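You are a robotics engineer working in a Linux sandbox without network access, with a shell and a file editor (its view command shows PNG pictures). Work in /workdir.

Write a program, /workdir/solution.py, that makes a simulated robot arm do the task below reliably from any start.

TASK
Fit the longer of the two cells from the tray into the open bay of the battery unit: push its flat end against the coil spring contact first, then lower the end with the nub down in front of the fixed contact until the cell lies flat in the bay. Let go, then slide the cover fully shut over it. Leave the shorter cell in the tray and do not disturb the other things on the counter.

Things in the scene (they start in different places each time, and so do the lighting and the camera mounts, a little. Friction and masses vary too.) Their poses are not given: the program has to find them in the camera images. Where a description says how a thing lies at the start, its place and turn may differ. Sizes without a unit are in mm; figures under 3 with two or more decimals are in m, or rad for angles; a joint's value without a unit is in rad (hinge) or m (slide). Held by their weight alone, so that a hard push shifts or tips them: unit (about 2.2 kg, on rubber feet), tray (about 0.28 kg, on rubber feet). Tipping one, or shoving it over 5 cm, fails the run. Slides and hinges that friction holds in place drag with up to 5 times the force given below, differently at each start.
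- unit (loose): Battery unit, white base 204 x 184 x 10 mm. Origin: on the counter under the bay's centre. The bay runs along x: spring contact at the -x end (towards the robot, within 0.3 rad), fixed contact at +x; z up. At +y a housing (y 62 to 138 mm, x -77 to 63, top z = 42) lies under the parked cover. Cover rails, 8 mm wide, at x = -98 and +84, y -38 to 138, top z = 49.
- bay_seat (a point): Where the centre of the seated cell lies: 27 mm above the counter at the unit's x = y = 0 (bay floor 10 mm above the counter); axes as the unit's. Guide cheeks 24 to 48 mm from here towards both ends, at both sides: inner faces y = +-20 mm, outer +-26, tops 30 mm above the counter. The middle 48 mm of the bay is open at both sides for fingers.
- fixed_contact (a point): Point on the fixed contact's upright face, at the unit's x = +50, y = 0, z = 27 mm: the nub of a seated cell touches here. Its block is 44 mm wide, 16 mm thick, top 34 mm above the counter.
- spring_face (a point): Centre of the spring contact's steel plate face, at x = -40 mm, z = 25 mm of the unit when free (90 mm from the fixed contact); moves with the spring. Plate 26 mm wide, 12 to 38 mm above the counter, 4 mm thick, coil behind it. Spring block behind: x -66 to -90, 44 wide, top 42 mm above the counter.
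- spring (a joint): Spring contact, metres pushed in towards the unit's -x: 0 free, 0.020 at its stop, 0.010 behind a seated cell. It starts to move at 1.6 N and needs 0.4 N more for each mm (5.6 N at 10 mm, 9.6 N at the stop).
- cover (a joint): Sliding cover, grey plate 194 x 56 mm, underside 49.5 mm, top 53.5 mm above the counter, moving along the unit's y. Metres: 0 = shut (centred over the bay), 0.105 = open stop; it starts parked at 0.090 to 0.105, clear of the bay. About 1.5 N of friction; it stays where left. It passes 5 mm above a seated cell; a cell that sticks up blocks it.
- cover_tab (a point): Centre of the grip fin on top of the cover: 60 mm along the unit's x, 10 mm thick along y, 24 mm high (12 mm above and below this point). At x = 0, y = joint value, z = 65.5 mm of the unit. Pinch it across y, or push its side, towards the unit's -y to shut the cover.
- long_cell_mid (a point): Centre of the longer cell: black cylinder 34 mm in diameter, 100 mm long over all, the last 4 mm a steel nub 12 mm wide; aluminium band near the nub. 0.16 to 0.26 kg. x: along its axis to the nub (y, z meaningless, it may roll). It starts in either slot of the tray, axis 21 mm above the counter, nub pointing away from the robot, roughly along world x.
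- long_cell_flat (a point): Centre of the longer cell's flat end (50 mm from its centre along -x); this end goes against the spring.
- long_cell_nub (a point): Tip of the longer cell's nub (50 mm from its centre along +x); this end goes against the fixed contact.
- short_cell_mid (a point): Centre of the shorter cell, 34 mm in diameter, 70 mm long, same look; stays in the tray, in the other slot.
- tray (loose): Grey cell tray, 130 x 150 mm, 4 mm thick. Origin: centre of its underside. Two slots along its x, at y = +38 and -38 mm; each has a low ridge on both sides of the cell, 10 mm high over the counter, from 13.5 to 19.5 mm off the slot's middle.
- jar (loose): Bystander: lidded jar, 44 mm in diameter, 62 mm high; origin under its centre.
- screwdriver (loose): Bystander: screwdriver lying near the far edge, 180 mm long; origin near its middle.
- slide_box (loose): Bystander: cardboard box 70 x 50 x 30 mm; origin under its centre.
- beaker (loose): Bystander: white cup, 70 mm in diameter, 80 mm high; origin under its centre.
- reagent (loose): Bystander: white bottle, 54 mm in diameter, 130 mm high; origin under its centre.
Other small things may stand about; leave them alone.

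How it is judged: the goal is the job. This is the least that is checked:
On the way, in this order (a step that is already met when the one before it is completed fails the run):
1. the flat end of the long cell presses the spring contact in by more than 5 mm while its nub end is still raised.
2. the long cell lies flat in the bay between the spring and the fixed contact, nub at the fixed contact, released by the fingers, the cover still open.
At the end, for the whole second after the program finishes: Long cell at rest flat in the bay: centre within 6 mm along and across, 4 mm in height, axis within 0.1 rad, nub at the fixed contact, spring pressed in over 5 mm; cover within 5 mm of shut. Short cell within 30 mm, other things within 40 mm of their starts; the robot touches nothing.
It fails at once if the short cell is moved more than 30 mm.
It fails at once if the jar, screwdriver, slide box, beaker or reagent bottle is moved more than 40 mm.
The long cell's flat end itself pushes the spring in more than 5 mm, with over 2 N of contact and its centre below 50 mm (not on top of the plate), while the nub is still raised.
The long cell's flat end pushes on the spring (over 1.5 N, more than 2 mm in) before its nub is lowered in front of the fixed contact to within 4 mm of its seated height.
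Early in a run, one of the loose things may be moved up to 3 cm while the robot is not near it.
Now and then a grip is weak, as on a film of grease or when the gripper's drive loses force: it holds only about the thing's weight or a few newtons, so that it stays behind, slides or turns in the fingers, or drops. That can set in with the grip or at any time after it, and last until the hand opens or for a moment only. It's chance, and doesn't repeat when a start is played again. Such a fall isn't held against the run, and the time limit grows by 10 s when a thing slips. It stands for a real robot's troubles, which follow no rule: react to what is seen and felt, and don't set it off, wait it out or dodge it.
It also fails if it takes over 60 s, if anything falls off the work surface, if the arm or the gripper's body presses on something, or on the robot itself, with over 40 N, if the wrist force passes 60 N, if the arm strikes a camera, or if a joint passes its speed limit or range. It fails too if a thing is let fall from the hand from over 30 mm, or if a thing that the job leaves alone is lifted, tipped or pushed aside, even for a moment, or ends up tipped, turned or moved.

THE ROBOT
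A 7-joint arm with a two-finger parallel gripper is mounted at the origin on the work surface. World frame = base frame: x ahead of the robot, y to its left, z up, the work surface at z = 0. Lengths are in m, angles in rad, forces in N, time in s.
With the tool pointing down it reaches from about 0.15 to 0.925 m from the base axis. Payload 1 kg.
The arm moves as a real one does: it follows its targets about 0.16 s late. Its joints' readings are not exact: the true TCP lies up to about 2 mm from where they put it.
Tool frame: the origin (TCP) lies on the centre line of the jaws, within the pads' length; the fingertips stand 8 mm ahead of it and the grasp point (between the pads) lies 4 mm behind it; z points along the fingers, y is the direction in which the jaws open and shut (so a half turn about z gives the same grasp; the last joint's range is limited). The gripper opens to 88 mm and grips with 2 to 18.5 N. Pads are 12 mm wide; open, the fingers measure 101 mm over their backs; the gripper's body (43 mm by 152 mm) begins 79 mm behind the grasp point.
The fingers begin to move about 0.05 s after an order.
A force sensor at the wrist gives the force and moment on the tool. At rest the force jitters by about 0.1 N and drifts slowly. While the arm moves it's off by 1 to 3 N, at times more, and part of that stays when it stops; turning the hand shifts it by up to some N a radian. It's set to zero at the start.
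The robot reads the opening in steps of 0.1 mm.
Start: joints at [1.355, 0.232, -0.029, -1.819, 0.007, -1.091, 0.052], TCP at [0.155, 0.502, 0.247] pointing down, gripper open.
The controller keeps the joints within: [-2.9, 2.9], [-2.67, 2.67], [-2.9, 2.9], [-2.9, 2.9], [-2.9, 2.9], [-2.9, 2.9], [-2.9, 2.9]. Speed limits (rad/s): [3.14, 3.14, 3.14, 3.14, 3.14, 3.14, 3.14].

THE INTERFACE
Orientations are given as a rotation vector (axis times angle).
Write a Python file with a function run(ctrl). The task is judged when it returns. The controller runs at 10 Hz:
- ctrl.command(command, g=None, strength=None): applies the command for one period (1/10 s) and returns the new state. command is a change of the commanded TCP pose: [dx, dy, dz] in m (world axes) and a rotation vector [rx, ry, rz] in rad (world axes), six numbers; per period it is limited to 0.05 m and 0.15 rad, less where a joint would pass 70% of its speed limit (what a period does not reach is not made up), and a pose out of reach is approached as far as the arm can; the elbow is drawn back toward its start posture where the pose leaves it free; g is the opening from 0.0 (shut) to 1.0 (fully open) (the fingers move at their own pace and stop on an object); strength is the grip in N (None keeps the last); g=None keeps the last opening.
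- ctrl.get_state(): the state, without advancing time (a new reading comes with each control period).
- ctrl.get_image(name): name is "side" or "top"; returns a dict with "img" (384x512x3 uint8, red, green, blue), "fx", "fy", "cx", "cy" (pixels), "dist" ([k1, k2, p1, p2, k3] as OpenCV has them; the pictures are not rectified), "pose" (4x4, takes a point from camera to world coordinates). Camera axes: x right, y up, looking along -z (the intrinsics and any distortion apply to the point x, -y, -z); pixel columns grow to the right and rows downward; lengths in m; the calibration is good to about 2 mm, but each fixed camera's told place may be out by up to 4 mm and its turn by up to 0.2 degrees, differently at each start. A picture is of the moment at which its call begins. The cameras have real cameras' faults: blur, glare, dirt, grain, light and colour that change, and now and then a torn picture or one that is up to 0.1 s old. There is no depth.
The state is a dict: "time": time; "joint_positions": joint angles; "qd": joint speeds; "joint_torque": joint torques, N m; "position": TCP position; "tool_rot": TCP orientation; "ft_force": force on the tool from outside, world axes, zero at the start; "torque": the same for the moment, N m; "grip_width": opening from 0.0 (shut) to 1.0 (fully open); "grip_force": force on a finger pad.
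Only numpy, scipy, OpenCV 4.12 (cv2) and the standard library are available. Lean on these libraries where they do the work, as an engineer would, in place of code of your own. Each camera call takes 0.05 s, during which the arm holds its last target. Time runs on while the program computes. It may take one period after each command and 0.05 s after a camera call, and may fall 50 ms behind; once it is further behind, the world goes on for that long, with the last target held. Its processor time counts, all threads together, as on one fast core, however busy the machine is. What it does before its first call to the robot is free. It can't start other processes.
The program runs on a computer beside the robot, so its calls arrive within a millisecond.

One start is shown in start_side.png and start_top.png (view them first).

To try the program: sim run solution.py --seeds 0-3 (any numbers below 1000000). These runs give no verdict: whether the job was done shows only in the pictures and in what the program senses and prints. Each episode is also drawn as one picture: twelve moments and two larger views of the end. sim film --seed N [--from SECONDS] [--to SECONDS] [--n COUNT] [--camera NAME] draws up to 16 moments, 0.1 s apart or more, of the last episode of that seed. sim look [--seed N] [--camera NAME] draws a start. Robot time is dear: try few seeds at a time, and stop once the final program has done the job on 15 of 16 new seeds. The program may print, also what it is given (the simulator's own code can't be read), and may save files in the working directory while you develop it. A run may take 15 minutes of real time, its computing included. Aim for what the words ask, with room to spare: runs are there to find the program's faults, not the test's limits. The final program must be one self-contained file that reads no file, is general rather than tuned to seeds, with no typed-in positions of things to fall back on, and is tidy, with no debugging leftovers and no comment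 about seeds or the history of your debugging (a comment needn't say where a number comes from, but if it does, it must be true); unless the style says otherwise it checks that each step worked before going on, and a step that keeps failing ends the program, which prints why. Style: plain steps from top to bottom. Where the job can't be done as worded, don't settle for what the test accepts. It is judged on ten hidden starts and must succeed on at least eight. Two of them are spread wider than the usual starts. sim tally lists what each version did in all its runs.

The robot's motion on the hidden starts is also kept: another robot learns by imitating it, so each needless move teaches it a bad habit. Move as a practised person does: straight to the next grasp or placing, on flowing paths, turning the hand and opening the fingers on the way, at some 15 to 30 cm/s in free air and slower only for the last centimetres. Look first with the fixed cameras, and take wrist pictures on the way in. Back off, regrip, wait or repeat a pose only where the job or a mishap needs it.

View /workdir/start_side.png

View /workdir/start_top.png

```bash
cd /workdir; ls -la; sim --help; sim run --help; sim film --help; sim look --help; python3 -c "import cv2,scipy,numpy,sys;print(sys.version,cv2.__version__,scipy.__version__,numpy.__version__)"; nproc
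```

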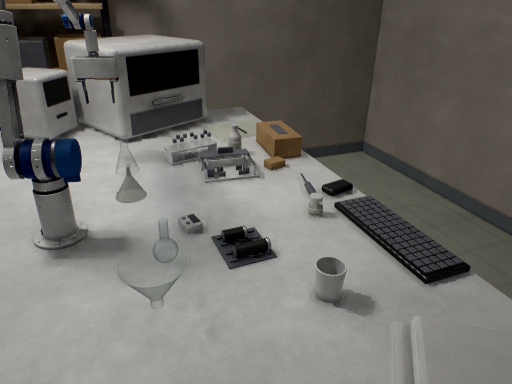

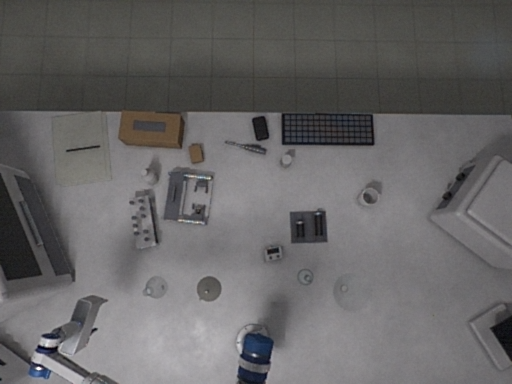

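```text
total 516
drwxr-xr-x  3 agent agent   4096 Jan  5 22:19 .
drwxr-xr-x 23 root  root    4096 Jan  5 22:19 ..
drwxr-xr-x  2 agent agent   4096 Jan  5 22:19 pics
-rw-r--r--  1 agent agent 279957 Jan  1  1970 start_side.png
-rw-r--r--  1 agent agent 232259 Jan  1  1970 start_top.png
usage: sim [-h] {run,look,film,tally} ...

positional arguments:
  {run,look,film,tally}

options:
  -h, --help            show this help message and exit
usage: sim run [-h] [--seeds SEEDS] [--film] program

positional arguments:
  program

options:
  -h, --help     show this help message and exit
  --seeds SEEDS
  --film
usage: sim film [-h] [--seed SEED] [--from START] [--to STOP] [--n N]
                [--camera CAMERA]

options:
  -h, --help       show this help message and exit
  --seed SEED
  --from START
  --to STOP
  --n N
  --camera CAMERA
usage: sim look [-h] [--seed SEED] [--camera CAMERA]

options:
  -h, --help       show this help message and exit
  --seed SEED
  --camera CAMERA
3.13.15 (main, Aug  5 2026, 12:25:43) [GCC 15.3.0] 4.12.0 1.16.1 2.3.5
4
```

```bash
cd /workdir; ls pics; python3 -c "
import cv2,numpy as np
s=cv2.imread('start_side.png');t=cv2.imread('start_top.png')
print(s.shape)
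def c(i,x,y,r=48): return cv2.resize(i[y-r:y+r,x-r:x+r],None,fx=7,fy=7,interpolation=cv2.INTER_CUBIC)
cv2.imwrite('/tmp/a.png',np.vstack([np.hstack([c(s,228,165),c(s,243,245)]),np.hstack([c(t,190,195),c(t,308,226)])]))
"; sim look --seed 1; sim tally
```

View /tmp/a.png

```text
(384, 512, 3)
picture: /workdir/pics/look_1.png
no runs yet
```

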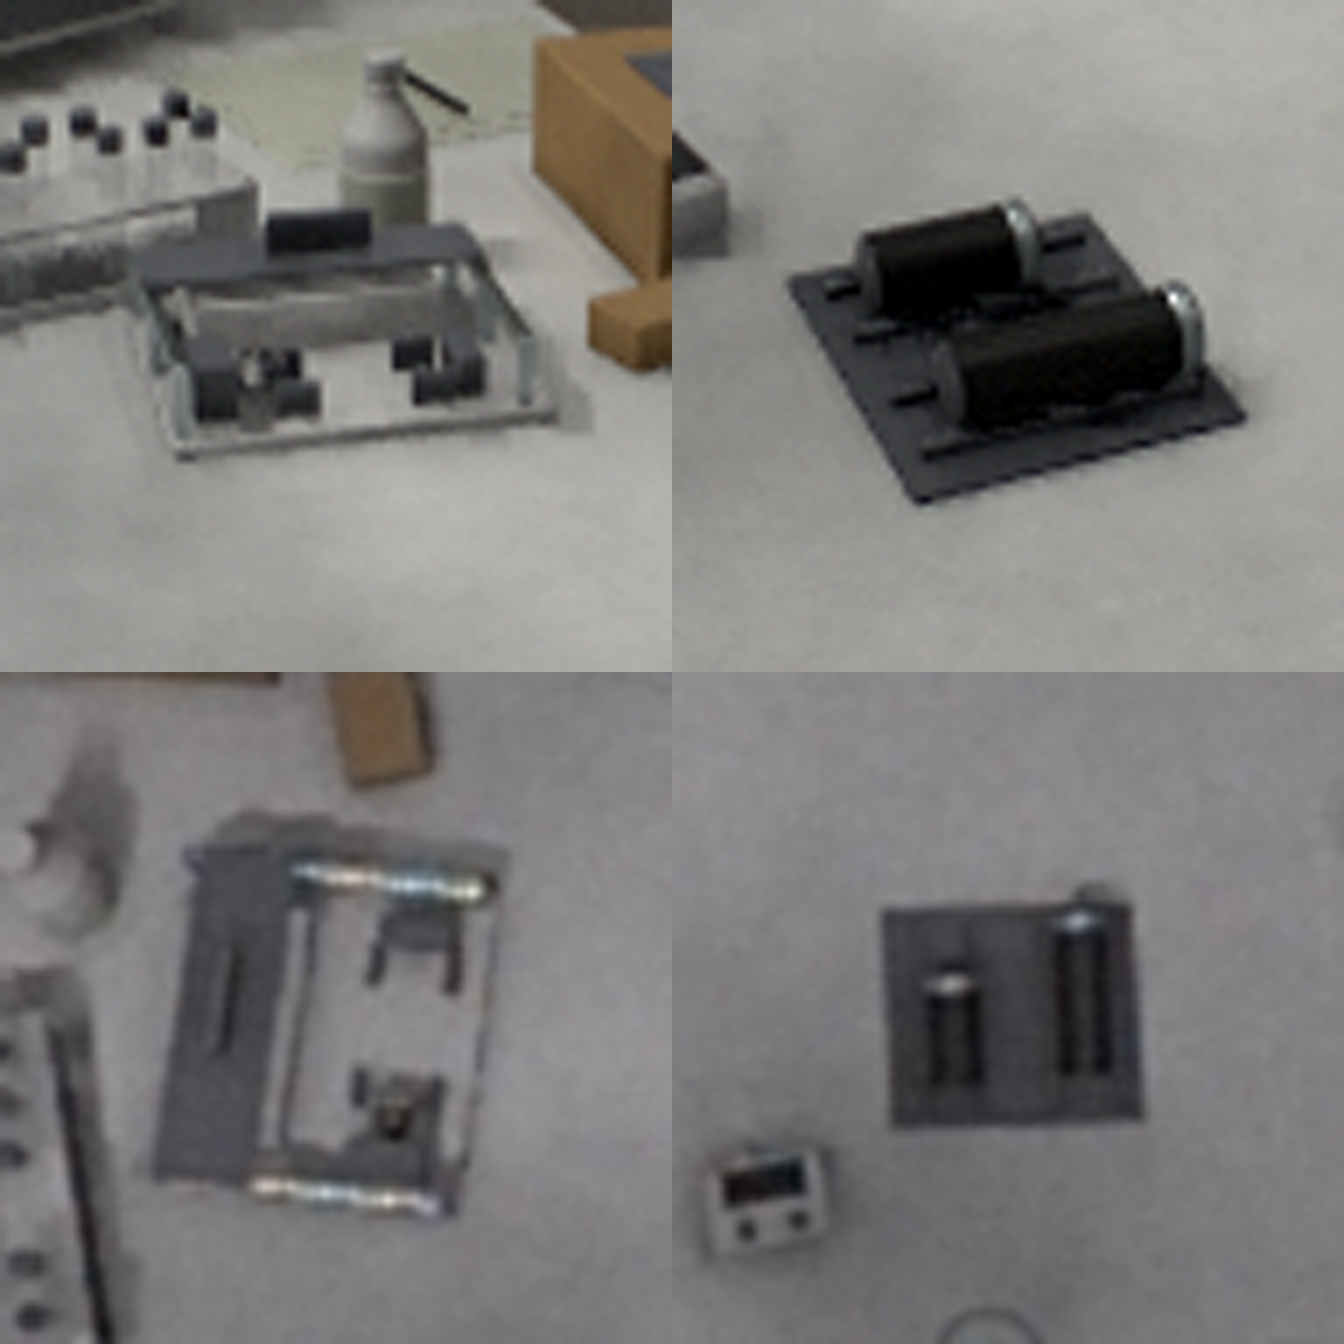

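View /workdir/pics/look_1.png

```bash
cd /workdir; mkdir -p dev data; cat > dev/cap.py <<'E'
import numpy as np, pickle, os, time
def run(ctrl):
    st=ctrl.get_state()
    out={'state':st,'side':[],'top':[]}
    for i in range(3):
        for n in ('top','side'):
            out[n].append(ctrl.get_image(n))
    k=len([f for f in os.listdir('/workdir/data') if f.startswith('cap')])
    tag='%d'%(abs(out['top'][0]['pose'][0][3])*1e7)
    pickle.dump(out,open('/workdir/data/cap_%s.pkl'%tag,'wb'))
    print(tag)
    print(st)
    for n in ('top','side'):
        print({k:v for k,v in out[n][0].items() if k!='img'})
E
time sim run dev/cap.py --seeds 0-3; ls data pics
```

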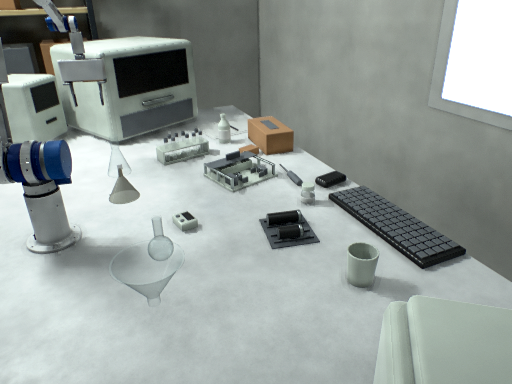

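```text
seed 0: ran (1.6 s)
  peaks (forces smoothed over 0.04 s; joint_speed as a share of its limit): {'wrist_N': 0.01, 'joint_speed': 0.0}
  printed:
    3881424
    {'time': 0.0, 'joint_positions': array([ 1.3554982 ,  0.23150822, -0.02862887, -1.8203167 ,  0.00759297,
           -1.0910151 ,  0.05210295]), 'qd': array([-6.92249433e-04, -6.05364535e-04, -3.61534700e-04, -8.16354692e-04,
            3.87957125e-04,  1.33791176e-03,  1.92963035e-05]), 'joint_torque': array([ -0.02123696, -13.21636242,  -0.35814145,   5.84165541,
            -0.22516084,   0.02258037,   0.02069932]), 'position': array([0.15433636, 0.50127832, 0.24612188]), 'tool_rot': array([ 2.52684306e+00,  1.86571538e+00, -1.55186624e-03]), 'ft_force': array([0., 0., 0.]), 'torque': array([-0.00352302, -0.00227882, -0.00529918]), 'grip_force': 0.0, 'grip_width': 1.0005447117566952}
    {'fx': 338.336, 'fy': 338.336, 'cx': 255.5, 'cy': 191.5, 'dist': array([-0.05,  0.06,  0.  ,  0.  ,  0.  ]), 'pose': array([[-0.00589058,  0.98708137, -0.16011144,  0.38814247],
           [-0.99998167, -0.00558985,  0.00232858,  0.00233317],
           [ 0.0014035 ,  0.16012222,  0.9870962 ,  1.38505646],
           [ 0.        ,  0.        ,  0.        ,  1.        ]])}
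    {'fx': 391.672, 'fy': 391.672, 'cx': 253.02800000000002, 'cy': 173.652, 'dist': array([0., 0., 0., 0., 0.]), 'pose': array([[ 0.92363568,  0.14523067, -0.35469026,  0.15775896],
           [-0.38313914,  0.37419517, -0.84450126, -1.06743915],
           [ 0.0100759 ,  0.91590722,  0.40126356,  0.57570097],
           [ 0.        ,  0.        ,  0.        ,  1.        ]])}
seed 1: ran (1.6 s)
  peaks (forces smoothed over 0.04 s; joint_speed as a share of its limit): {'wrist_N': 0.01, 'joint_speed': 0.0}
  printed:
    3731099
    {'time': 0.0, 'joint_positions': array([ 1.35550009,  0.23150996, -0.02863151, -1.82031859,  0.00759351,
           -1.09101008,  0.0520992 ]), 'qd': array([-0.00060467, -0.00038294,  0.00078116, -0.00029822,  0.00046314,
            0.00088329,  0.00019089]), 'joint_torque': array([ -0.01822228, -13.19393033,  -0.34735752,   5.86835831,
            -0.20517862,   0.03119586,   0.02034809]), 'position': array([0.15433665, 0.50127856, 0.24612025]), 'tool_rot': array([ 2.52684105e+00,  1.86571937e+00, -1.54996730e-03]), 'ft_force': array([0., 0., 0.]), 'torque': array([ 0.00522929, -0.01196437,  0.00353978]), 'grip_force': 0.0, 'grip_width': 1.0005447117566952}
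    {'fx': 338.336, 'fy': 338.336, 'cx': 255.5, 'cy': 191.5, 'dist': array([-0.05,  0.06,  0.  ,  0.  ,  0.  ]), 'pose': array([[-1.99845661e-02,  9.85730866e-01, -1.67138499e-01,
             3.73109998e-01],
           [-9.99794339e-01, -2.02799428e-02, -6.04860051e-05,
             1.21507500e-02],
           [-3.44918212e-03,  1.67102916e-01,  9.85933425e-01,
             1.40770385e+00],
           [ 0.00000000e+00,  0.00000000e+00,  0.00000000e+00,
             1.00000000e+00]])}
    {'fx': 391.672, 'fy': 391.672, 'cx': 253.02800000000002, 'cy': 173.652, 'dist': array([0., 0., 0., 0., 0.]), 'pose': array([[ 0.91817175,  0.18366322, -0.3510391 ,  0.15726986],
           [-0.39543037,  0.37026561, -0.84055827, -1.05290234],
           [-0.02440193,  0.91058838,  0.41259344,  0.58987897],
           [ 0.        ,  0.        ,  0.        ,  1.        ]])}
seed 2: ran (1.6 s)
  peaks (forces smoothed over 0.04 s; joint_speed as a share of its limit): {'wrist_N': 0.01, 'joint_speed': 0.0}
  printed:
    3827861
    {'time': 0.0, 'joint_positions': array([ 1.35550264,  0.23151002, -0.02863029, -1.82031688,  0.00759145,
           -1.09100856,  0.05210046]), 'qd': array([ 2.80041444e-04, -1.43968086e-04,  4.93420877e-04, -1.25299571e-03,
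            3.89202590e-04,  5.77684422e-04,  5.74766309e-06]), 'joint_torque': array([-2.16416451e-02, -1.32145204e+01, -3.80884060e-01,  5.84141073e+00,
           -2.19015329e-01,  2.41028018e-02, -3.56453557e-03]), 'position': array([0.15433561, 0.50128035, 0.24612094]), 'tool_rot': array([ 2.52683849e+00,  1.86572419e+00, -1.54459626e-03]), 'ft_force': array([0., 0., 0.]), 'torque': array([ 0.00131698,  0.00687076, -0.00374207]), 'grip_force': 0.0, 'grip_width': 1.0005447117566952}
    {'fx': 338.336, 'fy': 338.336, 'cx': 255.5, 'cy': 191.5, 'dist': array([-0.05,  0.06,  0.  ,  0.  ,  0.  ]), 'pose': array([[ 0.01476809,  0.98650027, -0.16309235,  0.38278611],
           [-0.99959745,  0.01851776,  0.02149477,  0.03006252],
           [ 0.0242247 ,  0.16270926,  0.98637663,  1.41077875],
           [ 0.        ,  0.        ,  0.        ,  1.        ]])}
    {'fx': 391.672, 'fy': 391.672, 'cx': 253.02800000000002, 'cy': 173.652, 'dist': array([0., 0., 0., 0., 0.]), 'pose': array([[ 0.91755124,  0.16122778, -0.36346295,  0.15299   ],
           [-0.39745724,  0.39785718, -0.82688416, -1.05020319],
           [ 0.01128965,  0.90316957,  0.4291355 ,  0.61128188],
           [ 0.        ,  0.        ,  0.        ,  1.        ]])}
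seed 3: ran (1.6 s)
  peaks (forces smoothed over 0.04 s; joint_speed as a share of its limit): {'wrist_N': 0.01, 'joint_speed': 0.0}
  printed:
    3960485
    {'time': 0.0, 'joint_positions': array([ 1.35550081,  0.23150968, -0.02863218, -1.8203171 ,  0.00759606,
           -1.09101108,  0.05210106]), 'qd': array([-3.25933421e-05, -2.57615220e-05,  1.62956315e-05, -1.11354524e-03,
            9.90313636e-05,  6.42404722e-05, -7.23578127e-05]), 'joint_torque': array([ 1.13277593e-03, -1.32049412e+01, -3.69172512e-01,  5.82092456e+00,
           -2.19598522e-01,  3.71229512e-02,  2.50297666e-02]), 'position': array([0.1543361 , 0.50127908, 0.24612094]), 'tool_rot': array([ 2.52684553e+00,  1.86571688e+00, -1.55114108e-03]), 'ft_force': array([0., 0., 0.]), 'torque': array([-0.00348032, -0.00483827, -0.00739856]), 'grip_force': 0.0, 'grip_width': 1.0005447117566952}
    {'fx': 338.336, 'fy': 338.336, 'cx': 255.5, 'cy': 191.5, 'dist': array([-0.05,  0.06,  0.  ,  0.  ,  0.  ]), 'pose': array([[ 0.02314116,  0.9902071 , -0.13767493,  0.39604855],
           [-0.99971298,  0.0220661 , -0.00933007,  0.01313976],
           [-0.00620076,  0.13785132,  0.99043352,  1.41211101],
           [ 0.        ,  0.        ,  0.        ,  1.        ]])}
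    {'fx': 391.672, 'fy': 391.672, 'cx': 253.02800000000002, 'cy': 173.652, 'dist': array([0., 0., 0., 0., 0.]), 'pose': array([[ 0.91884802,  0.14926585, -0.36529169,  0.13735005],
           [-0.3944705 ,  0.37219202, -0.84015839, -1.04550204],
           [ 0.0105517 ,  0.91607467,  0.40086888,  0.57545315],
           [ 0.        ,  0.        ,  0.        ,  1.        ]])}
4 run
data:
cap_3731099.pkl
cap_3827861.pkl
cap_3881424.pkl
cap_3960485.pkl

pics:
look_1.png

real	0m6.154s
user	0m0.022s
sys	0m0.007s
```

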